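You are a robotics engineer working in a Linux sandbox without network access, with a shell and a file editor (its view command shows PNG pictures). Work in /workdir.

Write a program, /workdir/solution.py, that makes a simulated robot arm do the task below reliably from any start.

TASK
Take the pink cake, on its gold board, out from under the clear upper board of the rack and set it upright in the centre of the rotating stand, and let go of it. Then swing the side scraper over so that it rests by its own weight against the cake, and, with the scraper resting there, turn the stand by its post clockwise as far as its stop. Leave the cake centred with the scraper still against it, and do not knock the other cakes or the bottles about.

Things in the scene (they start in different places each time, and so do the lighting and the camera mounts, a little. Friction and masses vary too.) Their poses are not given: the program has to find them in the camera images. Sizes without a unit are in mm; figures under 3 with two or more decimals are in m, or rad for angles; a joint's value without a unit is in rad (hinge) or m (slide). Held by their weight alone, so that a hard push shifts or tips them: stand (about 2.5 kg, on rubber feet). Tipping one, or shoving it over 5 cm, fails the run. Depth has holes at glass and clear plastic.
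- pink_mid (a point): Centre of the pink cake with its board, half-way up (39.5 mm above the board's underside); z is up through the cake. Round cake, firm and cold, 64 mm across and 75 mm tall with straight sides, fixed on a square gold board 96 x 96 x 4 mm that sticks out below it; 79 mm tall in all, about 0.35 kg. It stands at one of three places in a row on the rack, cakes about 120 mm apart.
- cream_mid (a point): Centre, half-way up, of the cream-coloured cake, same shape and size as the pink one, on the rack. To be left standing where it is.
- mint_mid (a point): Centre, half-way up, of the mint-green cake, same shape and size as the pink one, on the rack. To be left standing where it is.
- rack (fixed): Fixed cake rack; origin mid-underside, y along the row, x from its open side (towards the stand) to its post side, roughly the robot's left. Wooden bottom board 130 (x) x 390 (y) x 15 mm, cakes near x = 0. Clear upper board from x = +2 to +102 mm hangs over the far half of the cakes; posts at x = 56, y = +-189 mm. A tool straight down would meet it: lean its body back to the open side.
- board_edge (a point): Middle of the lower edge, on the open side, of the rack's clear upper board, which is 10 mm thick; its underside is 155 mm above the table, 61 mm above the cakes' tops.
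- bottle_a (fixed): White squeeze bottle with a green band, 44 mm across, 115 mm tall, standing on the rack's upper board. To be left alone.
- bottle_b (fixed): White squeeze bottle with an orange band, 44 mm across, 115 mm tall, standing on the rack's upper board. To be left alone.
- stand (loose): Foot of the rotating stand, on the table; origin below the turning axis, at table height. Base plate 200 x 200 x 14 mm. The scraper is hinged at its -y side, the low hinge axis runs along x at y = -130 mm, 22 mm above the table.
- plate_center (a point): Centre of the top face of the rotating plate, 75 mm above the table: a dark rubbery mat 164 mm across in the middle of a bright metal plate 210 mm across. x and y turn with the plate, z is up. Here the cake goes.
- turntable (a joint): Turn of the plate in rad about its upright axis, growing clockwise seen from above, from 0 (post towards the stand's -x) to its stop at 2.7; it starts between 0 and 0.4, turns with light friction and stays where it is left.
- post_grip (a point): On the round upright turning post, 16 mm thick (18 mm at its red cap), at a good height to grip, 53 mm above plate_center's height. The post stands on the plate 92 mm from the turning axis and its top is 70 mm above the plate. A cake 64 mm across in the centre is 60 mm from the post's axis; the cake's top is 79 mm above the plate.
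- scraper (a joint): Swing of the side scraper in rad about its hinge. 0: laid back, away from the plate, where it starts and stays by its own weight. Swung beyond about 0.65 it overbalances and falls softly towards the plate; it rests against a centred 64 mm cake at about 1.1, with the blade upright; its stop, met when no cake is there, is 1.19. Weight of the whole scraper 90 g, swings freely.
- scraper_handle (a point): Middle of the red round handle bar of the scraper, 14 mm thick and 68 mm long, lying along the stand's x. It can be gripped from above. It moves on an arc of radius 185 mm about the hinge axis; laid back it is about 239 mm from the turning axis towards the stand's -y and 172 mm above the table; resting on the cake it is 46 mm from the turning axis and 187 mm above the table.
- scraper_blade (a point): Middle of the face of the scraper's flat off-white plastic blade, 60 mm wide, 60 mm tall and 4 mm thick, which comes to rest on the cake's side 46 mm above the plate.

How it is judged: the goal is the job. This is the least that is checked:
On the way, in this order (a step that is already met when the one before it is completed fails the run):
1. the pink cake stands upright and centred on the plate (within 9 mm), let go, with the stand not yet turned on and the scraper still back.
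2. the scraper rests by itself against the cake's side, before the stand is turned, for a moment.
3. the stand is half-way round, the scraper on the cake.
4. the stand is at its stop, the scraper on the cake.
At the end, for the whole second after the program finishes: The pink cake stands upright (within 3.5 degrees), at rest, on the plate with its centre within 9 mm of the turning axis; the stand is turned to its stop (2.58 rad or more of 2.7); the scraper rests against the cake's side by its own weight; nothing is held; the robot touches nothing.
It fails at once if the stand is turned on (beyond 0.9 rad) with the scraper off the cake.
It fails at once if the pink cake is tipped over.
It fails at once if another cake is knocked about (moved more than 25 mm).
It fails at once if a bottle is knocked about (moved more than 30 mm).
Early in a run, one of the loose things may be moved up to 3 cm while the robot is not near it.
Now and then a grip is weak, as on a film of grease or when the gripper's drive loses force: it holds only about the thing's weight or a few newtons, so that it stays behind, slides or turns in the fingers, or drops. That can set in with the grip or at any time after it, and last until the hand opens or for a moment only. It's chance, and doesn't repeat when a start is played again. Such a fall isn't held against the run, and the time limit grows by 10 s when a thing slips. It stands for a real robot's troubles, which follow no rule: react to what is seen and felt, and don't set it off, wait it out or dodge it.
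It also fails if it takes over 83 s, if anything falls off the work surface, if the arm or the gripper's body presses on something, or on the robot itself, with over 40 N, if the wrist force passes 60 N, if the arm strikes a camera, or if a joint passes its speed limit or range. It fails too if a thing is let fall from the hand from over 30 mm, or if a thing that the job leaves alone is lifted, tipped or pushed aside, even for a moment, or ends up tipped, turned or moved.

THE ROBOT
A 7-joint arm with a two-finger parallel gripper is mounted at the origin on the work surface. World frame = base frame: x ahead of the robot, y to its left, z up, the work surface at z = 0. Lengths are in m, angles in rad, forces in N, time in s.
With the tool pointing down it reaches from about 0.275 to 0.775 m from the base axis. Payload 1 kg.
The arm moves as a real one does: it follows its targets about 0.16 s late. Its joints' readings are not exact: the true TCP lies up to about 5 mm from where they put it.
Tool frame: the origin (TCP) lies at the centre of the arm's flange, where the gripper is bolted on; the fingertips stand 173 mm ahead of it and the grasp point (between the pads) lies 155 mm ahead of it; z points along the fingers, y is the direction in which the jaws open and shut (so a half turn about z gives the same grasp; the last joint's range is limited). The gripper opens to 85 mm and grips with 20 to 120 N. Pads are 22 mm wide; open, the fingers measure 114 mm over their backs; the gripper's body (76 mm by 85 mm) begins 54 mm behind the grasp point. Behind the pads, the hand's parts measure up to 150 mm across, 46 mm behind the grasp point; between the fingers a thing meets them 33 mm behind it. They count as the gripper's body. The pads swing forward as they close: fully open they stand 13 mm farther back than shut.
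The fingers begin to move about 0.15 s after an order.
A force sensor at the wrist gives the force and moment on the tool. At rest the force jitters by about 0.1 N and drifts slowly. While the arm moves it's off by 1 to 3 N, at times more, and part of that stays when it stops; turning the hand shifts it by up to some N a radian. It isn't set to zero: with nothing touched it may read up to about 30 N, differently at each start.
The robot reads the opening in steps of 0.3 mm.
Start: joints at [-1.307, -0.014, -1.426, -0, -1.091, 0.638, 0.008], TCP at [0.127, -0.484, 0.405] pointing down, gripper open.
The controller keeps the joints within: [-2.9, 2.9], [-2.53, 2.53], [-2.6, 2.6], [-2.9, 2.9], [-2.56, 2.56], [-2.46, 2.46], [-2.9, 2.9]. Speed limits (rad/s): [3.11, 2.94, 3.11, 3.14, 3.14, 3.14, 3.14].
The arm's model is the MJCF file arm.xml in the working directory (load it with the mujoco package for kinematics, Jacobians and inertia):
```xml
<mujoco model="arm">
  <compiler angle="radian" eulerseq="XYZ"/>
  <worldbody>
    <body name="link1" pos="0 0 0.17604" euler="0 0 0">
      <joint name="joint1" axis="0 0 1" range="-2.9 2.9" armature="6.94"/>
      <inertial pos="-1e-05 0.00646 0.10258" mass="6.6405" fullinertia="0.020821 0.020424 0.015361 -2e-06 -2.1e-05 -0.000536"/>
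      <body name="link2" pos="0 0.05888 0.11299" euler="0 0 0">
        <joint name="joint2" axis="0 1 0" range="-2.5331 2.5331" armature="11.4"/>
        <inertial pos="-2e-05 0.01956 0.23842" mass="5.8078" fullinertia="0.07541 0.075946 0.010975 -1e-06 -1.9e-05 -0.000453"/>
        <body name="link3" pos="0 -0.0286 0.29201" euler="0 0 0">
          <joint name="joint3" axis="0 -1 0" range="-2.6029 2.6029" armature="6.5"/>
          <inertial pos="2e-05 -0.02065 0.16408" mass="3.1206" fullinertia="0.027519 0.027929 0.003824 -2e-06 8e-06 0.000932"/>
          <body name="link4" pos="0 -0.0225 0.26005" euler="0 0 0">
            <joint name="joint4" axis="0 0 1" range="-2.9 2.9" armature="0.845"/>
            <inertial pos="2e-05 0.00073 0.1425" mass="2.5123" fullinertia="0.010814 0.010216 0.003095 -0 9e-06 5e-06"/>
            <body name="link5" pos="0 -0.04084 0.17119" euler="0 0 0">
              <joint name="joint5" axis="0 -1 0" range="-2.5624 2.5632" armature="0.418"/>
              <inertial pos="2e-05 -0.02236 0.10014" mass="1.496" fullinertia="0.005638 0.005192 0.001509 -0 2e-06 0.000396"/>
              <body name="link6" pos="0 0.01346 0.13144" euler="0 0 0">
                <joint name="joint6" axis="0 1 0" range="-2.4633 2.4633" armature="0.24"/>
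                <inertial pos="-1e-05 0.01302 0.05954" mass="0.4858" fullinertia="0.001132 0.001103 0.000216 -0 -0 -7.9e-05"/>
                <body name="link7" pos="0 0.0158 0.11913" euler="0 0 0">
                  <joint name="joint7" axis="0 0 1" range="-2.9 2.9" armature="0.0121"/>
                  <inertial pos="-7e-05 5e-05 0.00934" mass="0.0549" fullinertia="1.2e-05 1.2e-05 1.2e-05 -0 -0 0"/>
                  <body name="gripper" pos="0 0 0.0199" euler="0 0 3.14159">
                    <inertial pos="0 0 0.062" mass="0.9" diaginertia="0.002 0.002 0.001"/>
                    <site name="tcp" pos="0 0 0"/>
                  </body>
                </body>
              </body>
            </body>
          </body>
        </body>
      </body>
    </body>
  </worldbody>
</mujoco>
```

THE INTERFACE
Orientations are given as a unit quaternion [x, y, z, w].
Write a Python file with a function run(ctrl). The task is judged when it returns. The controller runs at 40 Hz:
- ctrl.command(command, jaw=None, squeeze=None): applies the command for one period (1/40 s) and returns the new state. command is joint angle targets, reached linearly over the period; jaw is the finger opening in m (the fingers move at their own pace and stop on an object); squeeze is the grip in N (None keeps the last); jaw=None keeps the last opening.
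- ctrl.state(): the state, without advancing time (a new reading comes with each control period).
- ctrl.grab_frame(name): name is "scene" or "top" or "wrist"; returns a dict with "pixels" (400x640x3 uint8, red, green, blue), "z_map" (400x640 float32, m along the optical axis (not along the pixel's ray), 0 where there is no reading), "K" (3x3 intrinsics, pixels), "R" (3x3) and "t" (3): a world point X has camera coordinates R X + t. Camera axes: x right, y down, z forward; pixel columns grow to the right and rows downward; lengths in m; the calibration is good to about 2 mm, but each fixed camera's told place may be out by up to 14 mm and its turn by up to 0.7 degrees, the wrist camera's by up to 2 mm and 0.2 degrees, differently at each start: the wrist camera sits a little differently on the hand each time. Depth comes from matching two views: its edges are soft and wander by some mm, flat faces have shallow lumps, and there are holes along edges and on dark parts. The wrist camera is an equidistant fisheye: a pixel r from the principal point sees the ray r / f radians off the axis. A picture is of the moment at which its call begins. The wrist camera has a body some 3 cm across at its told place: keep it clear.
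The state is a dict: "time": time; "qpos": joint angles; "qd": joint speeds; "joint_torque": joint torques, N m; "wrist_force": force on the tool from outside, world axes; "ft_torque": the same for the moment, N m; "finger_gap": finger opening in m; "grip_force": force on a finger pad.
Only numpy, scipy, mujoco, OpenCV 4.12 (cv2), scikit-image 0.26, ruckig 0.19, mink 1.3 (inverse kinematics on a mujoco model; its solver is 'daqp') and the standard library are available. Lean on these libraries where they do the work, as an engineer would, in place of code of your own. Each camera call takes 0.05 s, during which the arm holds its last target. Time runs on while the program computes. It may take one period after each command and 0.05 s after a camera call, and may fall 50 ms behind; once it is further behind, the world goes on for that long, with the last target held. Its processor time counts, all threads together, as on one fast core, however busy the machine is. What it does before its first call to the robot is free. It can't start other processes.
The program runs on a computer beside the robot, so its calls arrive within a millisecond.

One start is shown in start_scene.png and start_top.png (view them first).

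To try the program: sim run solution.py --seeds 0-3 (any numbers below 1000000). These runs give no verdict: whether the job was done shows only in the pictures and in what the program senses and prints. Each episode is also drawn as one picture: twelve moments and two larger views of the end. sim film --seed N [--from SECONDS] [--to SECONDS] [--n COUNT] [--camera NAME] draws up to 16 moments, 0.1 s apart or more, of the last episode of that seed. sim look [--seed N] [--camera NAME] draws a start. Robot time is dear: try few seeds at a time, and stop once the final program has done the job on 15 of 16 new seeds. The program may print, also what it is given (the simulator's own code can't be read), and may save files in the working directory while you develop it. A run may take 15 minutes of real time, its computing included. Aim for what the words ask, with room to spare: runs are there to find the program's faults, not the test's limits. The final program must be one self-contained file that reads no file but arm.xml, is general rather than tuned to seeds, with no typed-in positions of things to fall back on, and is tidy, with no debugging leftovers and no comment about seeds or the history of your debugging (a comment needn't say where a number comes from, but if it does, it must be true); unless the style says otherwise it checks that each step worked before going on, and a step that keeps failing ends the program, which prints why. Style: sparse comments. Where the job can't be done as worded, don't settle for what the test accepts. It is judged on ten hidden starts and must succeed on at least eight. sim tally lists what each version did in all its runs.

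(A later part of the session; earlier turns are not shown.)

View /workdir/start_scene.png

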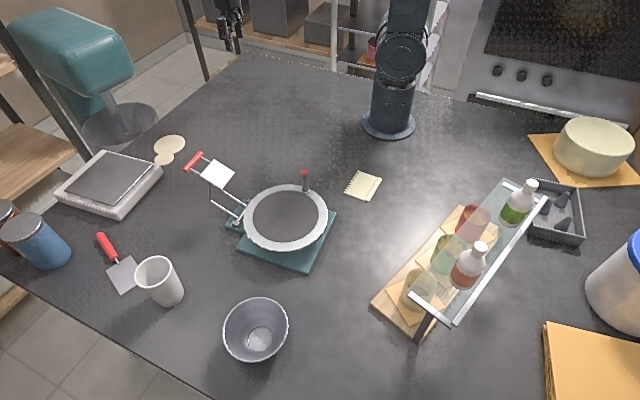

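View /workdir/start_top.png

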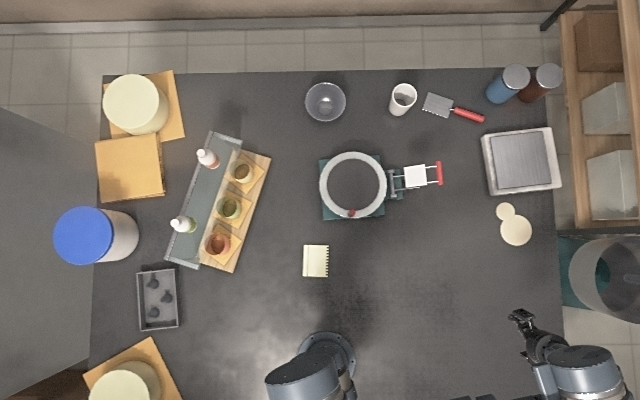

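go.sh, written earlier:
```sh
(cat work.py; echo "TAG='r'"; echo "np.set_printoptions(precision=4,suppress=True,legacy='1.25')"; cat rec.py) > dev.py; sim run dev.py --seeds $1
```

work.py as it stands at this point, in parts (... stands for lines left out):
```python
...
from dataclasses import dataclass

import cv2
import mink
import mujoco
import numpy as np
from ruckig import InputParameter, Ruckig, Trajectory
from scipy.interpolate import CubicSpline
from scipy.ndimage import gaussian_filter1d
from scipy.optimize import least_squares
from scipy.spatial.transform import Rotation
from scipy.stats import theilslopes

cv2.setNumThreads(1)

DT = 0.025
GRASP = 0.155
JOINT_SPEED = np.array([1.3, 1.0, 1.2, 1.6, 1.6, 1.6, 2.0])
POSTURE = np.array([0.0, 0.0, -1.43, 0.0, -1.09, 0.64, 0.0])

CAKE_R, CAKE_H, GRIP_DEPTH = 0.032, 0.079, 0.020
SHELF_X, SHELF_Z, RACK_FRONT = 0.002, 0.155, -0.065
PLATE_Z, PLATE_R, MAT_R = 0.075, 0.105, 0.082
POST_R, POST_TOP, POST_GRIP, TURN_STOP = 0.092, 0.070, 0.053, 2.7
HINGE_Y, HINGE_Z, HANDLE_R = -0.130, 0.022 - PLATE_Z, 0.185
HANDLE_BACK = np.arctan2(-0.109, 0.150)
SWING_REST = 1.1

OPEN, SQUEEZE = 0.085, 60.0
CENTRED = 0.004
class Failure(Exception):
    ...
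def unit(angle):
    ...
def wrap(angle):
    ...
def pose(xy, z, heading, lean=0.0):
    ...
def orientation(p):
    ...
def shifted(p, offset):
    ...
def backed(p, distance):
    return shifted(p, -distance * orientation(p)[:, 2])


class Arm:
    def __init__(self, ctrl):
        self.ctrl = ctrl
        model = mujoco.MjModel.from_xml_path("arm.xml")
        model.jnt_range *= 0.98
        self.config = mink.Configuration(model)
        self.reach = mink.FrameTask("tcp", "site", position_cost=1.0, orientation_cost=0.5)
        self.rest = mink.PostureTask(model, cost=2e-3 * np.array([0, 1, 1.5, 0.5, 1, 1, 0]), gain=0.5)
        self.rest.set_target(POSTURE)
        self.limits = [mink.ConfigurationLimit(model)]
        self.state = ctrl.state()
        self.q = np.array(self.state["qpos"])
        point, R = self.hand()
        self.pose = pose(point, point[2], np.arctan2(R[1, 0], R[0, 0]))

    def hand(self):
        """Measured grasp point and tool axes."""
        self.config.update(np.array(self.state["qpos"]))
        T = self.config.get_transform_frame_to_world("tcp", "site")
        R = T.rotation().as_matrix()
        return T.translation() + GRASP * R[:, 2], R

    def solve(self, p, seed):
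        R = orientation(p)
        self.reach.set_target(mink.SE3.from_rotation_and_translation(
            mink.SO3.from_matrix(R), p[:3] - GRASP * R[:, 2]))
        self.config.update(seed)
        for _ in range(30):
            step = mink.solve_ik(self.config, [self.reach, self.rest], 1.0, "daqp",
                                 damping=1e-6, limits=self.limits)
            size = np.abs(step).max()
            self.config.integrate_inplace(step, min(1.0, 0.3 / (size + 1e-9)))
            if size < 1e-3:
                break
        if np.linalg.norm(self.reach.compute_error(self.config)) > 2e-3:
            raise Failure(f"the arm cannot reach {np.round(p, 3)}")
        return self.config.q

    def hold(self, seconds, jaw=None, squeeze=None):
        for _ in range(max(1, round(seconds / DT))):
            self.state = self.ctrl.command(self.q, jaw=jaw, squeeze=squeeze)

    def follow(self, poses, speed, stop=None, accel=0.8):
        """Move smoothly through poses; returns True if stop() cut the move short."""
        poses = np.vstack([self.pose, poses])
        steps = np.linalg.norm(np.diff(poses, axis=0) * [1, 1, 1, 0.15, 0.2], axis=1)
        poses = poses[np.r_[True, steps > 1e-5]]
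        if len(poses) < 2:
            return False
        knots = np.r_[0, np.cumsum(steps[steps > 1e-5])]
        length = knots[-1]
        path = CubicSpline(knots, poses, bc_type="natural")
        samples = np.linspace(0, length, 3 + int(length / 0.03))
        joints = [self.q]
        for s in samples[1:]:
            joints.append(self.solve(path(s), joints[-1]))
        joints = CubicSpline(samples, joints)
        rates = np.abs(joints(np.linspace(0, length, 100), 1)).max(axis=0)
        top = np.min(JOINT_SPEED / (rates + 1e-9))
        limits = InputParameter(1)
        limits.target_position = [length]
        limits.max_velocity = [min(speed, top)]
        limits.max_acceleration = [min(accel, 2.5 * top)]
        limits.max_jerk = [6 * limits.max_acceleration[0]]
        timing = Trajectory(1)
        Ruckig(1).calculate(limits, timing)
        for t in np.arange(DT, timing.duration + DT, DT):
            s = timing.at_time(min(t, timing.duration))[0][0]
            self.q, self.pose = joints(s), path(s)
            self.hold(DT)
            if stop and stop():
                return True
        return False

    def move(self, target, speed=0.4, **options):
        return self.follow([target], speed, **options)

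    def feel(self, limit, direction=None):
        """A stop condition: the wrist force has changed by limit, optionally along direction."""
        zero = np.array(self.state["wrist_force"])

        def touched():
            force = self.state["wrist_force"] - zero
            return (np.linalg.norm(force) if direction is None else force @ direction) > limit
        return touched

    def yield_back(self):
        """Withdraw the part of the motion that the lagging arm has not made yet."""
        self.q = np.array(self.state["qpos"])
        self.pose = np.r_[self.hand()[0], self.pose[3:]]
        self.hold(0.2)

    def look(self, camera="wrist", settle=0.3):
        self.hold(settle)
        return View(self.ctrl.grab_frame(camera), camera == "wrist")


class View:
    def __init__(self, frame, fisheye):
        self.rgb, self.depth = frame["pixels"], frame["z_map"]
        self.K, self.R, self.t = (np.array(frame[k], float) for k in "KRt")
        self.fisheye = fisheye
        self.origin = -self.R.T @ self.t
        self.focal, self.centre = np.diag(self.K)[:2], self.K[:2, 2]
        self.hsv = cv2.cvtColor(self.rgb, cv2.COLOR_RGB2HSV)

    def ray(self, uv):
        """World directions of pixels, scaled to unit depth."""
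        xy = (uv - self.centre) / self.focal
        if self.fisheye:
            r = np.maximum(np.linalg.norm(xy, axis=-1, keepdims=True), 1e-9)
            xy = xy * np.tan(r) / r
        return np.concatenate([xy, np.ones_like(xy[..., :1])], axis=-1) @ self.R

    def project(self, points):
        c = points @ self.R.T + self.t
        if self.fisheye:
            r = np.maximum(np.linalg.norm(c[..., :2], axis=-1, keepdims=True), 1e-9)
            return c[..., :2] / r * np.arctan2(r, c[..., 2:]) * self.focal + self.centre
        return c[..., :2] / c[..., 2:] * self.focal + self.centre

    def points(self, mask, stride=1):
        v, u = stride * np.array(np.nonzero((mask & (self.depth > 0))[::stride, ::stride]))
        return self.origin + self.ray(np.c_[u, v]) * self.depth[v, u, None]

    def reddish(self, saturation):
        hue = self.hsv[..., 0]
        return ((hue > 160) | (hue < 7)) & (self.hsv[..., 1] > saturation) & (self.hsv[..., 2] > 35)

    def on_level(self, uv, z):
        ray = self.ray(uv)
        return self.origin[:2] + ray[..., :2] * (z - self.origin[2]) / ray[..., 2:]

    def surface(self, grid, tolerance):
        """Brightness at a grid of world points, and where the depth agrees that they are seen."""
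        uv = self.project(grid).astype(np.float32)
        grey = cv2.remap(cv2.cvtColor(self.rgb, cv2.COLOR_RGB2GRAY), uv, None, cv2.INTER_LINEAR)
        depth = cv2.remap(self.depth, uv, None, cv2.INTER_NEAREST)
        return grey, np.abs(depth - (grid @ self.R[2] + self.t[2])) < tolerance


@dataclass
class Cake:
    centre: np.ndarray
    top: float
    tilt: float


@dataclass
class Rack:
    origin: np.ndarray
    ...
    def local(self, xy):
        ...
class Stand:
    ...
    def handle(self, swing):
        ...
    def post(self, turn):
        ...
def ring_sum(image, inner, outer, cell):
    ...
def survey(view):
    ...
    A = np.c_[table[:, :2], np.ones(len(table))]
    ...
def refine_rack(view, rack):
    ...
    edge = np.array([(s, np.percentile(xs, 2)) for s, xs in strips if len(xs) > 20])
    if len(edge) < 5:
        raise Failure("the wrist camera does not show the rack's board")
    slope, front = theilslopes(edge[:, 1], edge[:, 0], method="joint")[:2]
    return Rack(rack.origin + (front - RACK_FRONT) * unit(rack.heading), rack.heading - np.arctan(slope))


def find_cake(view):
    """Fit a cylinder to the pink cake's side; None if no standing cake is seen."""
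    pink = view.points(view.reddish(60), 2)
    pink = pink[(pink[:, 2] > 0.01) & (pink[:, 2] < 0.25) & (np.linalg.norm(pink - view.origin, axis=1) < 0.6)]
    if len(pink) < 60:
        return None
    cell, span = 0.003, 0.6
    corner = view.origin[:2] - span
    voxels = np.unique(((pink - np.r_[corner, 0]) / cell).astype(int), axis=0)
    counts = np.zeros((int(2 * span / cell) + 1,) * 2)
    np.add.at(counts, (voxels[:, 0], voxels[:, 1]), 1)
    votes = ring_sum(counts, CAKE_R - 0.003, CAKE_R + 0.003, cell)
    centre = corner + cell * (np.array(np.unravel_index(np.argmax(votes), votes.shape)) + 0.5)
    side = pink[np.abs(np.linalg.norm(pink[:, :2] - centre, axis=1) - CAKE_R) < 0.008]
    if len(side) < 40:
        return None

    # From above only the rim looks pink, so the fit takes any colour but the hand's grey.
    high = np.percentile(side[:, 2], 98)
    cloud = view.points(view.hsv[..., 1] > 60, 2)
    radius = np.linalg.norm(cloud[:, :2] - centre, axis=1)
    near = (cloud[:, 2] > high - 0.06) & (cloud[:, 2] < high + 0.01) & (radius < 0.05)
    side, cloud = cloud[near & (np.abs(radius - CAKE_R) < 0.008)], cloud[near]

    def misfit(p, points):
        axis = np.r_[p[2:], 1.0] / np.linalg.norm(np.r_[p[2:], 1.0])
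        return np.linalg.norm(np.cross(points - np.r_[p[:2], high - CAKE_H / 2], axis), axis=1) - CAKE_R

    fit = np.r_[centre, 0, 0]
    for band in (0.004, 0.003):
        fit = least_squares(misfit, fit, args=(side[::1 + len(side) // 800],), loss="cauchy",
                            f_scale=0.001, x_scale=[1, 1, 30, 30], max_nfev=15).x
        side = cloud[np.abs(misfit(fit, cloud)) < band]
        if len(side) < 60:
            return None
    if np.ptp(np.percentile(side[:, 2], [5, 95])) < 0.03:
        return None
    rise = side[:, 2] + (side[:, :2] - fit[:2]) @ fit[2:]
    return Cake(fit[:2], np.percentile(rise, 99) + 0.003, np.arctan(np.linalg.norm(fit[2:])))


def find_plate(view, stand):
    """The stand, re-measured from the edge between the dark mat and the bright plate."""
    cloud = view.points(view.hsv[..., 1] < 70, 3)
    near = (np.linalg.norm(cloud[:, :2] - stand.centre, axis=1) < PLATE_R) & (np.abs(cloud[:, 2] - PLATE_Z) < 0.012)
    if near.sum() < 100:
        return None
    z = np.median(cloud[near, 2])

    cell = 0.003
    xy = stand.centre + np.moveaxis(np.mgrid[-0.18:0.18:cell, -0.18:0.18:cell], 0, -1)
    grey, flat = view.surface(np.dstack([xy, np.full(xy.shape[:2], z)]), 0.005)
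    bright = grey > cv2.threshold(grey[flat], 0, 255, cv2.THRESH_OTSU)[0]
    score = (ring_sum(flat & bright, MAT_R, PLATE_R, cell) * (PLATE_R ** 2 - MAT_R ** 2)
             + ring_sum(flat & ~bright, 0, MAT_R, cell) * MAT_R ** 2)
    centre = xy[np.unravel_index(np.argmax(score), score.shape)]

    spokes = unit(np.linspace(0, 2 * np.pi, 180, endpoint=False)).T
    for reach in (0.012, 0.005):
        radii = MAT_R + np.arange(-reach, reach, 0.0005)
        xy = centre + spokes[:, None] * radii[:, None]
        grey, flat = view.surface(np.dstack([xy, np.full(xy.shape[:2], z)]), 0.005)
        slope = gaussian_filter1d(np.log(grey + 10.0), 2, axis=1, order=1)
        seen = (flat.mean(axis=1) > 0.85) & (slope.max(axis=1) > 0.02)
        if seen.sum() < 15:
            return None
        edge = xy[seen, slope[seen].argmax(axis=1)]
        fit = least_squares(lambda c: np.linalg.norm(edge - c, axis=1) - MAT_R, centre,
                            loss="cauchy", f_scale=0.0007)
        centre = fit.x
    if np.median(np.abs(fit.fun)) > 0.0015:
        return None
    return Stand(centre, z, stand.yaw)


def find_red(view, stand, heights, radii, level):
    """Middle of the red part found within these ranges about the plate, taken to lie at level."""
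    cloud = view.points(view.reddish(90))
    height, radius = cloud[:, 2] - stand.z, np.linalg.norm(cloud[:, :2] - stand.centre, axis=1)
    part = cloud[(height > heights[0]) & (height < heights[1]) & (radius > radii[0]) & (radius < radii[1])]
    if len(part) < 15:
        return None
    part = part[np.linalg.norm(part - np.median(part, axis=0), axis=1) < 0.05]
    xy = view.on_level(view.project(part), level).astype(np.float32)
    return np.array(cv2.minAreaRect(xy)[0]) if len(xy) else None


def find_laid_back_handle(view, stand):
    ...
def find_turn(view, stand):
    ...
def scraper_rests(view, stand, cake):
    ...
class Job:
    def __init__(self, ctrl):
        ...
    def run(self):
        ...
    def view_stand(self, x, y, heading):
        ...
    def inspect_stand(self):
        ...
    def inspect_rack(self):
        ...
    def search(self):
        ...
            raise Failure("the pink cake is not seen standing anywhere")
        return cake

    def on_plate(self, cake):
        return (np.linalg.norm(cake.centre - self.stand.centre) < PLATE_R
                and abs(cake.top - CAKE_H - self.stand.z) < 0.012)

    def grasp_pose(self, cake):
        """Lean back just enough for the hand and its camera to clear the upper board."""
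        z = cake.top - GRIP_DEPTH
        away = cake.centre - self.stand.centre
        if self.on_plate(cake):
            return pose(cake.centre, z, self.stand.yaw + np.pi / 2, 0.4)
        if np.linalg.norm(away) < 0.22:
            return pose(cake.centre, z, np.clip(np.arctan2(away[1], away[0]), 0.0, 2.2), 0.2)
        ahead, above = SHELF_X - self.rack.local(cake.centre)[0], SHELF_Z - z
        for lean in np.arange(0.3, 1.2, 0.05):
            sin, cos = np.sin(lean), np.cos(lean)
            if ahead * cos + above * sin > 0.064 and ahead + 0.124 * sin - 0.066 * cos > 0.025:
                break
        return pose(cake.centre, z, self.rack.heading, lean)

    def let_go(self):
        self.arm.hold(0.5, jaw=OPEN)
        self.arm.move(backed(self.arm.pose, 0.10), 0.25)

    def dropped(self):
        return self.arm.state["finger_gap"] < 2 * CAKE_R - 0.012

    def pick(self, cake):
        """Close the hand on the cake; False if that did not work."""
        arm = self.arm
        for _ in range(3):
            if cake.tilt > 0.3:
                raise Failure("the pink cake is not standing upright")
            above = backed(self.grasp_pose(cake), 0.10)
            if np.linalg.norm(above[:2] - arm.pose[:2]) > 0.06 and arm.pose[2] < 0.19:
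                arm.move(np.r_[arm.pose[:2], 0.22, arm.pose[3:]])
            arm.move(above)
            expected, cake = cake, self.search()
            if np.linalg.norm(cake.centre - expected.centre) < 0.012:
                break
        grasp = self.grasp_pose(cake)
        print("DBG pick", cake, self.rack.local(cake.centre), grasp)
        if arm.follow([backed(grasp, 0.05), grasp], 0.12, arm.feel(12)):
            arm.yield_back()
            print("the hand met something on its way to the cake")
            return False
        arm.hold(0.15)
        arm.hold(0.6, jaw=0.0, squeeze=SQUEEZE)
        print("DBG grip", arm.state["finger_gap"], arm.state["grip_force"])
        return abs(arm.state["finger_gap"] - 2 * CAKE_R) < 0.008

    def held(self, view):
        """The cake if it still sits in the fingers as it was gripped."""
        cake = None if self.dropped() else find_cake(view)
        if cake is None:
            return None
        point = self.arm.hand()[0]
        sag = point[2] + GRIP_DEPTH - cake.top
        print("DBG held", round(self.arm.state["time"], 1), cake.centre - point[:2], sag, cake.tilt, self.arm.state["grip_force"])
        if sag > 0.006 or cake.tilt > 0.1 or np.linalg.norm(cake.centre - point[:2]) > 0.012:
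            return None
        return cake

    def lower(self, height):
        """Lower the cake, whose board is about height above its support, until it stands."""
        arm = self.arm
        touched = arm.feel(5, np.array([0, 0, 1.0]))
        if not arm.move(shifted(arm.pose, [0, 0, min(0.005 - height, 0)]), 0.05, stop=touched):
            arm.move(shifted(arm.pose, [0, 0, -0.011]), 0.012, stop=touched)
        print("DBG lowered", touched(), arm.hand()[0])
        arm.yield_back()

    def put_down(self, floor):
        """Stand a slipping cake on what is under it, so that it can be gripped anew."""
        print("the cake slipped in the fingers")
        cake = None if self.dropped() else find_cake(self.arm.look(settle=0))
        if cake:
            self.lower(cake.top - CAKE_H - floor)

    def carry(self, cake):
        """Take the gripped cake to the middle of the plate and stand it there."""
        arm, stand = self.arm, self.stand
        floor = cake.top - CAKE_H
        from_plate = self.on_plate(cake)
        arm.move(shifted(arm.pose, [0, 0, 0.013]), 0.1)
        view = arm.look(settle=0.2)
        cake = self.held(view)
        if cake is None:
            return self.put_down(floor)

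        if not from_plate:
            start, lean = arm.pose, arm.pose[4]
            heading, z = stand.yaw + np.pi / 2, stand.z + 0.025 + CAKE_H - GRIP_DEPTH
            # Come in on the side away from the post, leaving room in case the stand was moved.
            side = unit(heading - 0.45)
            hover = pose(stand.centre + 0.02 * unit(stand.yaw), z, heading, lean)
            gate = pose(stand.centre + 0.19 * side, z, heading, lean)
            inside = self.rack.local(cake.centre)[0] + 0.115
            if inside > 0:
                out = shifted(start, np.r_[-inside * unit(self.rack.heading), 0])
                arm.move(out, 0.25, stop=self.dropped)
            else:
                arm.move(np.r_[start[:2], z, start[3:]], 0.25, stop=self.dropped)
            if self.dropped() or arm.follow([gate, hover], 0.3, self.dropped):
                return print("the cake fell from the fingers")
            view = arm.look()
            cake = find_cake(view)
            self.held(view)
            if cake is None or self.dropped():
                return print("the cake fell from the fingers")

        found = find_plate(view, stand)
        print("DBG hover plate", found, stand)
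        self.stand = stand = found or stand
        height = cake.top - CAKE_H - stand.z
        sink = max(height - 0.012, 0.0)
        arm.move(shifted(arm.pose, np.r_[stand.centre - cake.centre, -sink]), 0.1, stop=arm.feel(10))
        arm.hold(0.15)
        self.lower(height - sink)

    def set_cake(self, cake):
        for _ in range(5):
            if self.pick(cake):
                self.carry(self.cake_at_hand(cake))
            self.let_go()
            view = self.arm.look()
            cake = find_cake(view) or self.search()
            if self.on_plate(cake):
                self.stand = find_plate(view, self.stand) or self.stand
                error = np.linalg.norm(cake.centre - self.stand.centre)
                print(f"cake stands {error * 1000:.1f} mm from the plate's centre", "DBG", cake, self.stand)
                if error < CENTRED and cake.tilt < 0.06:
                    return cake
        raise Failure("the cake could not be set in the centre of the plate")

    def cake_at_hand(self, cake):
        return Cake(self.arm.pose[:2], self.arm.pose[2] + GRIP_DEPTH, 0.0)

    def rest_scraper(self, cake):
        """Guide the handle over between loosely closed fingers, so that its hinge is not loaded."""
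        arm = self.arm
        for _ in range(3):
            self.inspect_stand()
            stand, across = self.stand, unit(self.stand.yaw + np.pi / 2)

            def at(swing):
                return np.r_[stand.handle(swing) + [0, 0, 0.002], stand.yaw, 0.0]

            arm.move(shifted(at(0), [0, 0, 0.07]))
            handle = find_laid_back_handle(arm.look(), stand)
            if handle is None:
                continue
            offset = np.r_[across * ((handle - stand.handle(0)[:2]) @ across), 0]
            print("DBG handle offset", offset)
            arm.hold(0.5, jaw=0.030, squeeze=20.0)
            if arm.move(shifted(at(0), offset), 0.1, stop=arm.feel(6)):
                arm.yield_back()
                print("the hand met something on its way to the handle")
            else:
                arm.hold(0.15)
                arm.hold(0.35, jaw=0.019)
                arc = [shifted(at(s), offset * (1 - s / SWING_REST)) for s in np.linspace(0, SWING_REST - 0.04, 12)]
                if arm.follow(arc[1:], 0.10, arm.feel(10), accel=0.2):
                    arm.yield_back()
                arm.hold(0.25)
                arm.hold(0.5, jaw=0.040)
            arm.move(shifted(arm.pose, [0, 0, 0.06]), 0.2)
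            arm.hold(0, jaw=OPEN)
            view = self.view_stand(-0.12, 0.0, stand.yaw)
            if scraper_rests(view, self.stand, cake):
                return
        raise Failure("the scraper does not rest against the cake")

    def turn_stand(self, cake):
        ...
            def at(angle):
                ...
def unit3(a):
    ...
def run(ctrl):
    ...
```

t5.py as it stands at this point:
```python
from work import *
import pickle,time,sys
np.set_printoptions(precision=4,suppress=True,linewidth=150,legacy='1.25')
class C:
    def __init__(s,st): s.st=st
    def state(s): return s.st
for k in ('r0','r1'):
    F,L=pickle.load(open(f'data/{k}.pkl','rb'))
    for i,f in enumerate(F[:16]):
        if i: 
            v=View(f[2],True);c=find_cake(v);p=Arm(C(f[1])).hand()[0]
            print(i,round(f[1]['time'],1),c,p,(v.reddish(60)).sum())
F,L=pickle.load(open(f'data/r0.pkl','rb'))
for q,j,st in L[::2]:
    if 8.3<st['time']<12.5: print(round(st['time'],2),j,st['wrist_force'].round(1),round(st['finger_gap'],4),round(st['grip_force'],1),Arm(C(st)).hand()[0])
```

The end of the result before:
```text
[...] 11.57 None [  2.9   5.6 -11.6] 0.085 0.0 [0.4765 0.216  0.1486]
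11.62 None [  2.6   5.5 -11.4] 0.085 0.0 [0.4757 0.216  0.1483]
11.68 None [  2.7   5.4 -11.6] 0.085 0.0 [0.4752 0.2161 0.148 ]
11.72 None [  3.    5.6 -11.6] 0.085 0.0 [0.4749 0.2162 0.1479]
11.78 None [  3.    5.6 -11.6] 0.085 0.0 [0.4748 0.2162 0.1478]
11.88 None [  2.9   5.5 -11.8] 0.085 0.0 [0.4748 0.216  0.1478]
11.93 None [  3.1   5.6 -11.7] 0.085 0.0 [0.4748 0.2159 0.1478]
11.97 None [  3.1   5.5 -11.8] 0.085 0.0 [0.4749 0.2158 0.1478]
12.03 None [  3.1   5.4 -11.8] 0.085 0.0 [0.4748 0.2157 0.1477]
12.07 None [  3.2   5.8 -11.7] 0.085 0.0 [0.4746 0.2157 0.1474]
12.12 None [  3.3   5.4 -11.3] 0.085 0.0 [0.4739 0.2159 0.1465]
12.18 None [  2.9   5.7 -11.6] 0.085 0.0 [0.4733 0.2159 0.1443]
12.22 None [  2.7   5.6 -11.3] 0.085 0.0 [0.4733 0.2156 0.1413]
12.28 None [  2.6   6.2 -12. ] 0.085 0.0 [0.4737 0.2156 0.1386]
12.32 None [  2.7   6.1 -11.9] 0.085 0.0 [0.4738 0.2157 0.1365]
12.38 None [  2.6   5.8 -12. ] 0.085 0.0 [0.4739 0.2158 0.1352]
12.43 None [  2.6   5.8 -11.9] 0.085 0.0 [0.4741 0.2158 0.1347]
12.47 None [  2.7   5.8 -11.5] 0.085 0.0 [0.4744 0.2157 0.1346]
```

```bash
cd /workdir; python - <<'E'
s=open('work.py').read()
def rep(a,b):
    global s
    assert a in s,a
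    s=s.replace(a,b)
def between(a,b,new):
    global s
    i=s.index(a);j=s.index(b,i);s=s[:i]+new+s[j:]
rep('import CubicSpline','import CubicSpline, PchipInterpolator')
rep('CubicSpline(knots, poses, bc_type="natural")','PchipInterpolator(knots, poses)')
rep('length / 0.03','length / 0.02')
rep('''    def reddish(self, saturation):
        hue = self.hsv[..., 0]
        return ((hue > 160) | (hue < 7))''','''    def reddish(self, warmest, saturation):
        hue = self.hsv[..., 0]
        return ((hue > 160) | (hue < warmest))''')
rep('reddish(90)','reddish(7, 90)')
rep('''    top: float
    tilt: float
''','''    top: float
    slope: np.ndarray

    @property
    def tilt(self):
        return np.arctan(np.linalg.norm(self.slope))
''')
between('def find_cake','    cell, span','''def find_cake(view):
    """Fit a cylinder to the pink cake's side; None if no standing cake is seen."""
    pink = view.points(view.reddish(11, 60), 2)
    pink = pink[(pink[:, 2] > 0.025) & (pink[:, 2] < 0.2) & (np.linalg.norm(pink - view.origin, axis=1) < 0.6)]
    if len(pink) < 40:
        return None
''')
between("    if np.ptp(np.perc","def find_plate",'''    offset = side[:, :2] - fit[:2]
    covered = np.histogram2d(np.arctan2(offset[:, 1], offset[:, 0]), side[:, 2], (24, 6),
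                             ((-np.pi, np.pi), (high - 0.06, high)))[0] > 0
    print("DBG cover", covered.sum(), len(pink)) if DEBUG else 0
    if covered.sum() < 45:
        return None
    return Cake(fit[:2], np.percentile(side[:, 2] + offset @ fit[2:], 99) + 0.003, fit[2:])


''')
rep('DT = 0.025','DEBUG = False\nDT = 0.025')
between('    def grasp_pose','    def rest_scraper','''    def grasp_pose(self, cake):
        """Lean back just enough for the hand and its camera to clear the upper board."""
        xy, z = cake.centre + cake.slope * (CAKE_H / 2 - GRIP_DEPTH), cake.top - GRIP_DEPTH
        away = xy - self.stand.centre
        if np.linalg.norm(away) < PLATE_R:
            return pose(xy, z, self.stand.yaw + np.pi / 2, 0.4)
        heading = self.rack.heading
        if np.linalg.norm(away) < 0.19:
            heading = np.clip(np.arctan2(away[1], away[0]), 0.5, 2.2)
        ahead, above = SHELF_X - self.rack.local(xy)[0], SHELF_Z - z
        for lean in np.arange(0.4, 1.2, 0.05):
            sin, cos = np.sin(lean), np.cos(lean)
            if ahead * cos + above * sin > 0.064 and ahead + 0.124 * sin - 0.066 * cos > 0.04:
                break
        return pose(xy, z, heading, lean)

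    def dropped(self):
        return self.arm.state["finger_gap"] < 2 * CAKE_R - 0.012

    def weak(self):
        return self.arm.state["grip_force"] < SQUEEZE / 2

    def support(self, xy):
        """Height of the level surface on which the cake could stand at xy; None over an edge."""
        x, distance = self.rack.local(xy)[0], np.linalg.norm(xy - self.stand.centre)
        if x > RACK_FRONT + 0.035:
            return RACK_Z
        if x < RACK_FRONT - BOARD_REACH and distance > 0.12 + BOARD_REACH:
            return 0.0
        return None

    def pick(self, cake):
        """Close the hand on the cake; False if that did not work."""
        arm = self.arm
        for _ in range(3):
            if cake.tilt > 0.4:
                raise Failure("the pink cake is not standing upright")
            above = backed(self.grasp_pose(cake), 0.10)
            if np.linalg.norm(above[:2] - arm.pose[:2]) > 0.08 and arm.pose[2] < 0.19:
                arm.move(np.r_[arm.pose[:2], 0.22, arm.pose[3:]])
            arm.move(above)
            expected, cake = cake, self.search()
            grasp = self.grasp_pose(cake)
            if np.linalg.norm(cake.centre - expected.centre) < 0.012:
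                break
        print("DBG pick", round(arm.state["time"], 1), cake, self.rack.local(cake.centre), grasp)
        if arm.follow([backed(grasp, 0.06), grasp], 0.12, arm.feel(12)):
            arm.yield_back()
            print("the hand met something on its way to the cake")
            return False
        arm.hold(0.15)
        arm.hold(0.5, jaw=0.0, squeeze=SQUEEZE)
        print("DBG grip", arm.state["finger_gap"], arm.state["grip_force"])
        return abs(arm.state["finger_gap"] - 2 * CAKE_R) < 0.008

    def held(self, view):
        """The cake if it is seen between the fingers, and how far it has slid down in them."""
        cake = None if self.dropped() else find_cake(view)
        point = self.arm.hand()[0]
        if cake is None or np.linalg.norm(cake.centre - point[:2]) > 0.03:
            return None, np.inf
        print("DBG held", round(self.arm.state["time"], 1), cake.centre - point[:2], point[2] + GRIP_DEPTH - cake.top, cake.slope, self.arm.state["grip_force"])
        return cake, point[2] + GRIP_DEPTH - cake.top

    def lower(self, floor, sag=0.0):
        """Lower the cake until it is felt to stand on the surface at height floor."""
        arm = self.arm
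        z = floor + CAKE_H - GRIP_DEPTH + sag
        if arm.pose[2] > z + 0.012:
            arm.move(np.r_[arm.pose[:2], z + 0.008, arm.pose[3:]], 0.15, stop=arm.feel(8, UP))
            arm.hold(0.15)
        touched = arm.feel(4.5, UP)
        arm.move(np.r_[arm.pose[:2], z - 0.005, arm.pose[3:]], 0.015, stop=touched)
        print("DBG lowered", touched(), arm.hand()[0][2] - z)
        arm.yield_back()

    def transfer(self):
        """Carry the lifted cake to above the plate; False if it was lost or set down on the way."""
        arm, stand, rack = self.arm, self.stand, self.rack
        start = arm.pose
        heading, z = stand.yaw + np.pi / 2, stand.z + 0.025 + CAKE_H - GRIP_DEPTH
        away = start[:2] - stand.centre
        distance, depth = np.linalg.norm(away), rack.local(start[:2])[0] + 0.08
        gate = PLATE_R + BOARD_REACH + 0.015
        if depth > 0:
            path = [shifted(start, np.r_[-depth * unit(rack.heading), 0])]
        elif PLATE_R < distance < gate:
            path = [shifted(start, np.r_[away * (gate / distance - 1), 0])]
        else:
            path = [start]
        if distance < gate + 0.04:
            path.append(np.r_[path[0][:2], z, start[3:]])
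        # Come in on the side away from the post.
        path.append(pose(stand.centre + gate * unit(heading - 0.45), z, heading, start[4]))
        path.append(pose(stand.centre + 0.015 * unit(stand.yaw), z, heading, start[4]))

        def trouble():
            return self.dropped() or (self.weak() and self.support(arm.pose[:2]) is not None)

        if not arm.follow(path, 0.25, trouble):
            return True
        if not self.dropped():
            print("the grip has gone weak: setting the cake down")
            self.lower(self.support(arm.pose[:2]))
        return False

    def carry(self):
        """Take the gripped cake to the middle of the plate and stand it there."""
        arm = self.arm
        floor = arm.pose[2] + GRIP_DEPTH - CAKE_H
        arm.move(shifted(arm.pose, 0.013 * UP), 0.1)
        view = arm.look(settle=0.2)
        cake, sag = self.held(view)
        if sag > 0.005 or self.weak():
            print("the cake is not held firmly: gripping it anew")
            if not self.dropped():
                self.lower(floor)
            return
        if np.linalg.norm(cake.centre - self.stand.centre) > PLATE_R:
            if not self.transfer():
                return
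            view = arm.look()
            cake, sag = self.held(view)
        if cake and abs(pitch := np.arctan(cake.slope @ unit(arm.pose[3]))) > 0.05:
            arm.move(np.r_[arm.pose[:4], np.clip(arm.pose[4] + pitch, 0.0, 1.0)], 0.1)
            view = arm.look()
            cake, sag = self.held(view)
        if self.dropped():
            print("the cake fell from the fingers")
            return

        found = find_plate(view, self.stand)
        print("DBG hover plate", found, self.stand)
        self.stand = stand = found or self.stand
        centre, sag = (cake.centre, sag) if cake else (arm.pose[:2], 0.0)
        z = min(arm.pose[2], stand.z + CAKE_H - GRIP_DEPTH + sag + 0.010)
        arm.move(np.r_[arm.pose[:2] + stand.centre - centre, z, arm.pose[3:]], 0.1, stop=arm.feel(10))
        arm.hold(0.15)
        self.lower(stand.z, sag)

    def set_cake(self, cake):
        arm = self.arm
        for _ in range(5):
            if self.pick(cake):
                self.carry()
            arm.hold(0.5, jaw=OPEN)
            arm.move(backed(arm.pose, 0.10), 0.25)
            view = arm.look()
            cake = find_cake(view) or self.search()
            if self.on_plate(cake):
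                self.stand = find_plate(view, self.stand) or self.stand
                error = np.linalg.norm(cake.centre - self.stand.centre)
                print(f"cake stands {error * 1000:.1f} mm from the plate's centre", "DBG", round(arm.state["time"], 1), cake, self.stand)
                if error < CENTRED and cake.tilt < 0.06:
                    return cake
        raise Failure("the cake could not be set in the centre of the plate")

''')
rep('SHELF_X, SHELF_Z, RACK_FRONT = 0.002, 0.155, -0.065','BOARD_REACH = 0.068\nSHELF_X, SHELF_Z, RACK_FRONT, RACK_Z = 0.002, 0.155, -0.065, 0.015')
rep('GRASP = 0.155','UP = np.array([0.0, 0.0, 1.0])\nGRASP = 0.155')
rep('''        self.hold(settle)
''','''        self.hold(settle)
''')
open('work.py','w').write(s)
E
cat > t5.py <<'E'
import work
from work import *
work.DEBUG=True
import pickle,time,sys
np.set_printoptions(precision=4,suppress=True,linewidth=150,legacy='1.25')
for k in sys.argv[1:]:
    F,L=pickle.load(open(f'data/{k}.pkl','rb'))
    for i,f in enumerate(F):
        if f[0]=='wrist': 
            v=View(f[2],True);c=find_cake(v)
            print('   ',i,round(f[1]['time'],1),c)
E
python t5.py r1 a1 | paste -sd' ' | sed 's/DBG/\n/g'
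```

```text

 cover 131 930     1 3.2 Cake(centre=array([0.6154, 0.3034]), top=0.09187134352504249, slope=array([ 0.0147, -0.0029])) 
 cover 19 367     2 5.3 None 
 cover 138 1688     3 8.0 Cake(centre=array([0.6166, 0.3027]), top=0.09438858169294297, slope=array([ 0.0022, -0.002 ])) 
 cover 114 3060     4 10.6 Cake(centre=array([0.6166, 0.3033]), top=0.10780412804612313, slope=array([ 0.0044, -0.0018])) 
 cover 112 3058     5 10.7 Cake(centre=array([0.6163, 0.3033]), top=0.10800693904594372, slope=array([0.0071, 0.0018])) 
 cover 133 1563     6 12.4 Cake(centre=array([0.614 , 0.3002]), top=0.09438463938135545, slope=array([ 0.0058, -0.0013])) 
 cover 138 1656     7 13.2 Cake(centre=array([0.6142, 0.3001]), top=0.09436869235435388, slope=array([-0.0023, -0.005 ])) 
 cover 111 3357     8 15.8 Cake(centre=array([0.6145, 0.3004]), top=0.10867012988902577, slope=array([ 0.0026, -0.0034])) 
 cover 110 3381     9 15.9 Cake(centre=array([0.6142, 0.3005]), top=0.1088756434747193, slope=array([ 0.0055, -0.0022])) 
 cover 139 1439     10 17.7 Cake(centre=array([0.6118, 0.2977]), top=0.09393127486866192, slope=array([ 0.0018, -0.0024])) 
 cover 138 1467     11 18.5 Cake(centre=array([0.6116, 0.2975]), top=0.09398381536112803, slope=array([-0.0004, -0.0019])) 
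 cover 127 446     12 21.0 Cake(centre=array([0.6102, 0.2965]), top=0.09057322548235254, slope=array([-0.0198,  0.0032])) 
 cover 121 3677     13 25.5 Cake(centre=array([0.6103, 0.2982]), top=0.1076506651852726, slope=array([ 0.0068, -0.0038])) 
 cover 123 3655     14 25.6 Cake(centre=array([0.6101, 0.2981]), top=0.10813222421981425, slope=array([ 0.0087, -0.0037])) 
 cover 141 1078     15 27.3 Cake(centre=array([0.6082, 0.2945]), top=0.09346005848016264, slope=array([ 0.0054, -0.0024])) 
 cover 136 1069     16 27.6 Cake(centre=array([0.6082, 0.2945]), top=0.09304622957816268, slope=array([ 0.0014, -0.0008])) 
 cover 127 399     17 30.1 Cake(centre=array([0.6072, 0.2941]), top=0.09062189244476516, slope=array([-0.0335, -0.0011])) 
 cover 138 1095     18 31.7 Cake(centre=array([0.6083, 0.2943]), top=0.09309144409877249, slope=array([ 0.0028, -0.0021])) 
 cover 127 406     19 34.1 Cake(centre=array([0.607 , 0.2941]), top=0.09049687026211518, slope=array([-0.0193, -0.0043])) 
 cover 121 3745     20 38.5 Cake(centre=array([0.6073, 0.2953]), top=0.10837284561331698, slope=array([ 0.0046, -0.0044])) 
 cover 123 3748     21 38.6 Cake(centre=array([0.6071, 0.2953]), top=0.10827370330902769, slope=array([ 0.0073, -0.0016])) 
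 cover 137 897     22 40.4 Cake(centre=array([0.6054, 0.2917]), top=0.09295119893002267, slope=array([-0.0019,  0.0047])) 
 cover 133 840     23 40.7 Cake(centre=array([0.6053, 0.2918]), top=0.09276605008129768, slope=array([0.0018, 0.0001])) 
 cover 133 444     24 43.2 Cake(centre=array([0.6043, 0.2917]), top=0.09029161897087552, slope=array([-0.0077, -0.0005])) 
 cover 135 873     25 44.8 Cake(centre=array([0.6052, 0.2915]), top=0.09283414947608053, slope=array([0.0052, 0.0007])) 
 cover 130 437     26 47.2 Cake(centre=array([0.6043, 0.292 ]), top=0.09024518592348979, slope=array([-0.0105, -0.0084])) 
 cover 109 3882     27 51.6 Cake(centre=array([0.6047, 0.2928]), top=0.12568485378703131, slope=array([0.0089, 0.0004])) 
 cover 123 3951     28 51.7 Cake(centre=array([0.6046, 0.2928]), top=0.11001325151380709, slope=array([ 0.0057, -0.0033])) 
 cover 138 720     29 53.4 Cake(centre=array([0.6027, 0.2908]), top=0.09261501080498996, slope=array([0.0001, 0.0032])) 
 cover 136 739     30 53.8 Cake(centre=array([0.6028, 0.2908]), top=0.09248361208277972, slope=array([-0.0041,  0.0037])) 
 cover 129 420     31 56.2 Cake(centre=array([0.6015, 0.2912]), top=0.09039504108976443, slope=array([-0.0028, -0.0105])) 
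 cover 3 449     1 2.3 None 
 cover 33 188     2 4.2 None 
 cover 85 502     3 5.4 Cake(centre=array([0.6161, 0.3054]), top=0.09705382742302227, slope=array([-0.0213, -0.0437])) 
 cover 127 1189     4 7.2 Cake(centre=array([0.6163, 0.3037]), top=0.09345618910610032, slope=array([0.0006, 0.0053])) 
 cover 126 1210     5 8.3 Cake(centre=array([0.6166, 0.3035]), top=0.09306923188627836, slope=array([0.002 , 0.0054])) 
 cover 128 1201     6 9.5 Cake(centre=array([0.6165, 0.3036]), top=0.09348567538100036, slope=array([0.0007, 0.0095])) 
 cover 130 1187     7 10.7 Cake(centre=array([0.6161, 0.3039]), top=0.09332071612006475, slope=array([ 0.0142, -0.006 ])) 
 cover 126 1190     8 11.8 Cake(centre=array([0.6164, 0.3038]), top=0.09310087451716147, slope=array([ 0.0037, -0.0004])) 
 cover 133 1833     9 13.2 Cake(centre=array([0.6167, 0.3028]), top=0.09553388192966719, slope=array([ 0.0136, -0.0062])) 
 cover 127 1970     10 14.5 Cake(centre=array([0.6171, 0.3034]), top=0.09468530865866642, slope=array([-0.003 ,  0.0007])) 
 cover 102 1590     11 15.8 Cake(centre=array([0.6173, 0.3042]), top=0.09372045579216172, slope=array([ 0.0056, -0.005 ]))
```

```bash
cd /workdir; python - <<'E'
s=open('work.py').read()
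def rep(a,b):
    global s
    assert a in s,a
    s=s.replace(a,b)
def between(a,b,new):
    global s
    i=s.index(a);j=s.index(b,i);s=s[:i]+new+s[j:]
rep("np.percentile(side[:, 2], 98)","np.percentile(side[:, 2], 93)")
rep("(cloud[:, 2] > high - 0.06) & (cloud[:, 2] < high + 0.01)","(cloud[:, 2] > high - 0.055) & (cloud[:, 2] < high + 0.025)")
between("    covered = np.hist","def find_plate",'''    bearing, height = np.arctan2(offset[:, 1], offset[:, 0]), side[:, 2] + offset @ fit[2:]
    rim = binned_statistic(bearing, height, "max", 24, (-np.pi, np.pi)).statistic
    top = np.nanmedian(rim) + 0.002
    covered = np.histogram2d(bearing, height, (24, 6), ((-np.pi, np.pi), (top - 0.06, top)))[0] > 0
    print("DBG cover", covered.sum(), len(pink)) if DEBUG else 0
    if covered.sum() < 50:
        return None
    return Cake(fit[:2] + fit[2:] * (top - high), top, fit[2:])


''')
rep("import theilslopes","import binned_statistic, theilslopes")
open('work.py','w').write(s)
E
python t5.py r1 | paste -sd' ' | sed 's/DBG/\n/g' | cut -c1-100;  sh go.sh 0-2
```

```text

 cover 131 930     1 3.2 Cake(centre=array([0.6154, 0.3034]), top=0.08939117445199904, slope=array([
 cover 19 367     2 5.3 None 
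 cover 136 1688     3 8.0 Cake(centre=array([0.6166, 0.3027]), top=0.09260006481257448, slope=array(
 cover 114 3060     4 10.6 Cake(centre=array([0.6166, 0.3033]), top=0.10640323458052289, slope=array
 cover 115 3058     5 10.7 Cake(centre=array([0.6164, 0.3033]), top=0.10705344222072138, slope=array
 cover 133 1563     6 12.4 Cake(centre=array([0.614 , 0.3002]), top=0.0930025019474721, slope=array(
 cover 139 1656     7 13.2 Cake(centre=array([0.6143, 0.3001]), top=0.09257211923832484, slope=array
 cover 115 3357     8 15.8 Cake(centre=array([0.6144, 0.3004]), top=0.10688013947492425, slope=array
 cover 115 3381     9 15.9 Cake(centre=array([0.6142, 0.3005]), top=0.10742011073582064, slope=array
 cover 136 1439     10 17.7 Cake(centre=array([0.6118, 0.2977]), top=0.09250195227953824, slope=arra
 cover 138 1467     11 18.5 Cake(centre=array([0.6116, 0.2975]), top=0.09209326438743032, slope=arra
 cover 124 446     12 21.0 Cake(centre=array([0.6102, 0.2964]), top=0.08781518315422546, slope=array
 cover 121 3677     13 25.5 Cake(centre=array([0.6104, 0.2982]), top=0.10655103603480692, slope=arra
 cover 125 3655     14 25.6 Cake(centre=array([0.6101, 0.2981]), top=0.10687369992616658, slope=arra
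 cover 139 1078     15 27.3 Cake(centre=array([0.6083, 0.2946]), top=0.090793715190521, slope=array(
 cover 135 1069     16 27.6 Cake(centre=array([0.6083, 0.2946]), top=0.09053206026261493, slope=arra
 cover 127 399     17 30.1 Cake(centre=array([0.6072, 0.2941]), top=0.08736815611742066, slope=array
 cover 135 1095     18 31.7 Cake(centre=array([0.6083, 0.2943]), top=0.09114264102006245, slope=arra
 cover 126 406     19 34.1 Cake(centre=array([0.607 , 0.2941]), top=0.08858032796907929, slope=array
 cover 121 3745     20 38.5 Cake(centre=array([0.6073, 0.2953]), top=0.1072028964043311, slope=array
 cover 125 3748     21 38.6 Cake(centre=array([0.6071, 0.2952]), top=0.10743954486057172, slope=arra
 cover 134 897     22 40.4 Cake(centre=array([0.6054, 0.2917]), top=0.08996452133147823, slope=array
 cover 132 840     23 40.7 Cake(centre=array([0.6053, 0.2918]), top=0.09050215334098449, slope=array
 cover 131 444     24 43.2 Cake(centre=array([0.6043, 0.2917]), top=0.08834519015606782, slope=array
 cover 135 873     25 44.8 Cake(centre=array([0.6053, 0.2915]), top=0.09032669180617017, slope=array
 cover 129 437     26 47.2 Cake(centre=array([0.6044, 0.292 ]), top=0.0882696497808878, slope=array(
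 cover 122 3882     27 51.6 Cake(centre=array([0.6046, 0.2928]), top=0.10745917345767803, slope=arra
 cover 123 3951     28 51.7 Cake(centre=array([0.6047, 0.2928]), top=0.10747851563039851, slope=arra
 cover 139 720     29 53.4 Cake(centre=array([0.6028, 0.2908]), top=0.08949719557141836, slope=array
 cover 135 739     30 53.8 Cake(centre=array([0.6027, 0.2908]), top=0.08880648506160277, slope=array
 cover 127 420     31 56.2 Cake(centre=array([0.6015, 0.2912]), top=0.08757073097629478, slope=array
seed 0: ran (48.33 s)
  peaks (forces smoothed over 0.04 s; joint_speed as a share of its limit): {'wrist_N': 14.79, 'joint_speed': 0.6}
  printed:
    DBG rack Rack(origin=array([0.5172, 0.2856]), heading=1.1926470700048402) Rack(origin=array([0.5163, 0.2834]), heading=1.2068314670497304)
    DBG stand Stand(centre=array([ 0.5347, -0.1035]), z=0.07395272391671642, yaw=0.051347847419906945) 0.24026599753730646 0.2526188496181816
    DBG pick 7.3 Cake(centre=array([0.5029, 0.2886]), top=0.09145682566570519, slope=array([0.0121, 0.0011])) [0.0001 0.0144] [0.5031 0.2886 0.0715 1.2068 0.9   ]
    DBG grip 0.062444 65.6406819820404
    DBG held 9.8 [ 0.0015 -0.0004] -0.002225313363092535 [ 0.0038 -0.0035] 65.76131343841553
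    DBG held 13.0 [0.0016 0.0002] -0.0019320904929573113 [ 0.0001 -0.0048] 56.64808452129364
    DBG hover plate None Stand(centre=array([ 0.5347, -0.1035]), z=0.07395272391671642, yaw=0.051347847419906945)
    DBG lowered True 0.0020277353792093056
    cake stands 7.0 mm from the plate's centre DBG 16.5 Cake(centre=array([ 0.5328, -0.1036]), top=0.15302831479950324, slope=array([ 0.0052, -0.0023])) Stand(centre=array([ 0.5398, -0.1032]), z=0.0749271906090356, yaw=0.051347847419906945)
    DBG pick 17.8 Cake(centre=array([ 0.5321, -0.1046]), top=0.14580333653346858, slope=array([0.0052, 0.0019])) [-0.3569 -0.1529] [ 0.5322 -0.1046  0.1258  1.6221  0.4   ]
    DBG grip 0.06298000000000001 63.631407022476196
    DBG held 20.4 [0.0014 0.0005] -0.0063995659984472375 [ 0.007  -0.0057] 66.14278793334961
    DBG hover plate Stand(centre=array([ 0.5393, -0.1045]), z=0.074174262213514, yaw=0.051347847419906945) Stand(centre=array([ 0.5398, -0.1032]), z=0.0749271906090356, yaw=0.051347847419906945)
    DBG lowered True -0.00047540004501950284
    cake stands 0.5 mm from the plate's centre DBG 23.8 Cake(centre=array([ 0.5391, -0.1041]), top=0.14635704277969158, slope=array([0.0073, 0.0089])) Stand(centre=array([ 0.5386, -0.1039]), z=0.0738720963772442, yaw=0.051347847419906945)
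    DBG stand Stand(centre=array([ 0.535 , -0.1031]), z=0.0732013670080951, yaw=0.05224367532032596) 0.24069945117068314 0.2547056460389556
    DBG handle offset [ 0. -0.  0.]
    DBG rest gap 0.046254780525482174
    DBG stop False 2.8200000000000003
    stand turned to 2.71 rad, cake 0.8 mm from its centre
    DBG rest gap 0.04672315114804123
    done
    record 0 t 47.025
seed 1: ran (48.26 s, 0.06 s of it while the program computed)
  peaks (forces smoothed over 0.04 s; joint_speed as a share of its limit): {'wrist_N': 25.77, 'joint_speed': 0.6}
  printed:
    DBG rack Rack(origin=array([0.4916, 0.3354]), heading=1.437855405702029) Rack(origin=array([0.4898, 0.3221]), heading=1.4418361007817382)
    DBG stand Stand(centre=array([ 0.5628, -0.1528]), z=0.07535410995129027, yaw=0.1421996868135827) 0.23821488928729895 0.20500511335330018
    DBG pick 7.9 Cake(centre=array([0.6166, 0.3026]), top=0.09243671998340353, slope=array([ 0.0023, -0.0028])) [-0.003  -0.1283] [0.6167 0.3026 0.0724 1.4418 0.85  ]
    DBG grip 0.062444 65.62615513801575
    DBG held 10.4 [-0.0003  0.0006] -0.0022417446461527046 [ 0.0054 -0.0044] 65.7906424999237
    DBG held 13.1 [-0.0005  0.0005] -0.0023584329273610705 [ 0.0042 -0.0013] 65.78067183494568
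    DBG hover plate None Stand(centre=array([ 0.5628, -0.1528]), z=0.07535410995129027, yaw=0.1421996868135827)
    DBG lowered True 0.001821690171254442
    cake stands 5.1 mm from the plate's centre DBG 16.6 Cake(centre=array([ 0.5616, -0.1538]), top=0.15365402081697443, slope=array([-0.0007, -0.0055])) Stand(centre=array([ 0.5667, -0.1547]), z=0.07638945213126686, yaw=0.1421996868135827)
    DBG pick 18.0 Cake(centre=array([ 0.561 , -0.1542]), top=0.14736724152265107, slope=array([ 0.0066, -0.0048])) [-0.4632 -0.1319] [ 0.5611 -0.1543  0.1274  1.713   0.4   ]
    DBG grip 0.06298000000000001 62.80823349952698
    DBG held 20.5 [-0.0005  0.0011] -0.003209747659293355 [ 0.0107 -0.0132] 66.23570322990417
    DBG hover plate Stand(centre=array([ 0.5657, -0.1553]), z=0.07521798410257342, yaw=0.1421996868135827) Stand(centre=array([ 0.5667, -0.1547]), z=0.07638945213126686, yaw=0.1421996868135827)
    DBG lowered True 0.004028481878636692
    cake stands 2.2 mm from the plate's centre DBG 23.6 Cake(centre=array([ 0.5668, -0.1563]), top=0.14719829887957192, slope=array([ 0.0049, -0.0013])) Stand(centre=array([ 0.5654, -0.1546]), z=0.07553184736714258, yaw=0.1421996868135827)
    DBG stand Stand(centre=array([ 0.5634, -0.1526]), z=0.07493366776450666, yaw=0.13614366073235848) 0.23975070824207248 0.18748717286393868
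    DBG handle offset [ 0.0001 -0.0004  0.    ]
    DBG rest gap 0.0462715388982391
    DBG stop False 2.8200000000000003
    stand turned to 2.70 rad, cake 1.6 mm from its centre
    DBG rest gap 0.04569687553648651
    done
    record 1 t 46.9
seed 2: ran (48.96 s, 0.08 s of it while the program computed)
  peaks (forces smoothed over 0.04 s; joint_speed as a share of its limit): {'wrist_N': 18.75, 'joint_speed': 0.6}
  printed:
    DBG rack Rack(origin=array([0.5004, 0.2889]), heading=1.2223020723988696) Rack(origin=array([0.4986, 0.284 ]), heading=1.2227984295171224)
    DBG stand Stand(centre=array([ 0.5735, -0.1202]), z=0.0748257663016631, yaw=-0.1252183195420352) 0.23761661511511684 0.037806251832347426
    DBG pick 7.6 Cake(centre=array([0.4848, 0.2868]), top=0.09070755653519025, slope=array([ 0.0087, -0.0027])) [-0.0021  0.0139] [0.485  0.2867 0.0707 1.2228 0.85  ]
    DBG grip 0.062444 65.63080072402954
    DBG held 10.1 [ 0.0014 -0.0001] -0.002816321947938849 [0.0081 0.0022] 65.79509139060974
    DBG held 13.2 [0.0013 0.0003] -0.002357077319745965 [0.0111 0.0012] 65.84333181381226
    DBG hover plate None Stand(centre=array([ 0.5735, -0.1202]), z=0.0748257663016631, yaw=-0.1252183195420352)
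    DBG lowered True 0.0008928590874267839
    cake stands 7.2 mm from the plate's centre DBG 16.7 Cake(centre=array([ 0.572 , -0.1206]), top=0.15286006157043258, slope=array([ 0.0063, -0.0051])) Stand(centre=array([ 0.5786, -0.1177]), z=0.07528108328795285, yaw=-0.1252183195420352)
    DBG pick 18.0 Cake(centre=array([ 0.5712, -0.1216]), top=0.14559146341259227, slope=array([0.0068, 0.0029])) [-0.3565 -0.2066] [ 0.5714 -0.1216  0.1256  1.4456  0.4   ]
    DBG grip 0.06298000000000001 63.4237003326416
    DBG held 20.6 [0.0013 0.0003] -0.003835483535420514 [ 0.009  -0.0098] 66.25943899154663
    DBG hover plate Stand(centre=array([ 0.5777, -0.12  ]), z=0.07436871318578211, yaw=-0.1252183195420352) Stand(centre=array([ 0.5786, -0.1177]), z=0.07528108328795285, yaw=-0.1252183195420352)
    DBG lowered True -0.0033916211241867
    cake stands 0.6 mm from the plate's centre DBG 24.1 Cake(centre=array([ 0.5773, -0.1198]), top=0.14815343009848497, slope=array([0.0067, 0.004 ])) Stand(centre=array([ 0.5775, -0.1192]), z=0.07451264739525026, yaw=-0.1252183195420352)
    DBG stand Stand(centre=array([ 0.5734, -0.1197]), z=0.07389419337510553, yaw=-0.12445118121944015) 0.23851804559311424 0.048669268842136404
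    DBG handle offset [0.0002 0.0014 0.    ]
    DBG rest gap 0.04728879348404616
    DBG stop False 2.8200000000000003
    stand turned to 2.71 rad, cake 1.6 mm from its centre
    DBG rest gap 0.045873998444450365
    done
    record 2 t 47.575
seed 0 drawn, picture: /workdir/pics/film_13_0.png
seed 1 drawn, picture: /workdir/pics/film_13_1.png
seed 2 drawn, picture: /workdir/pics/film_13_2.png
3 run
```

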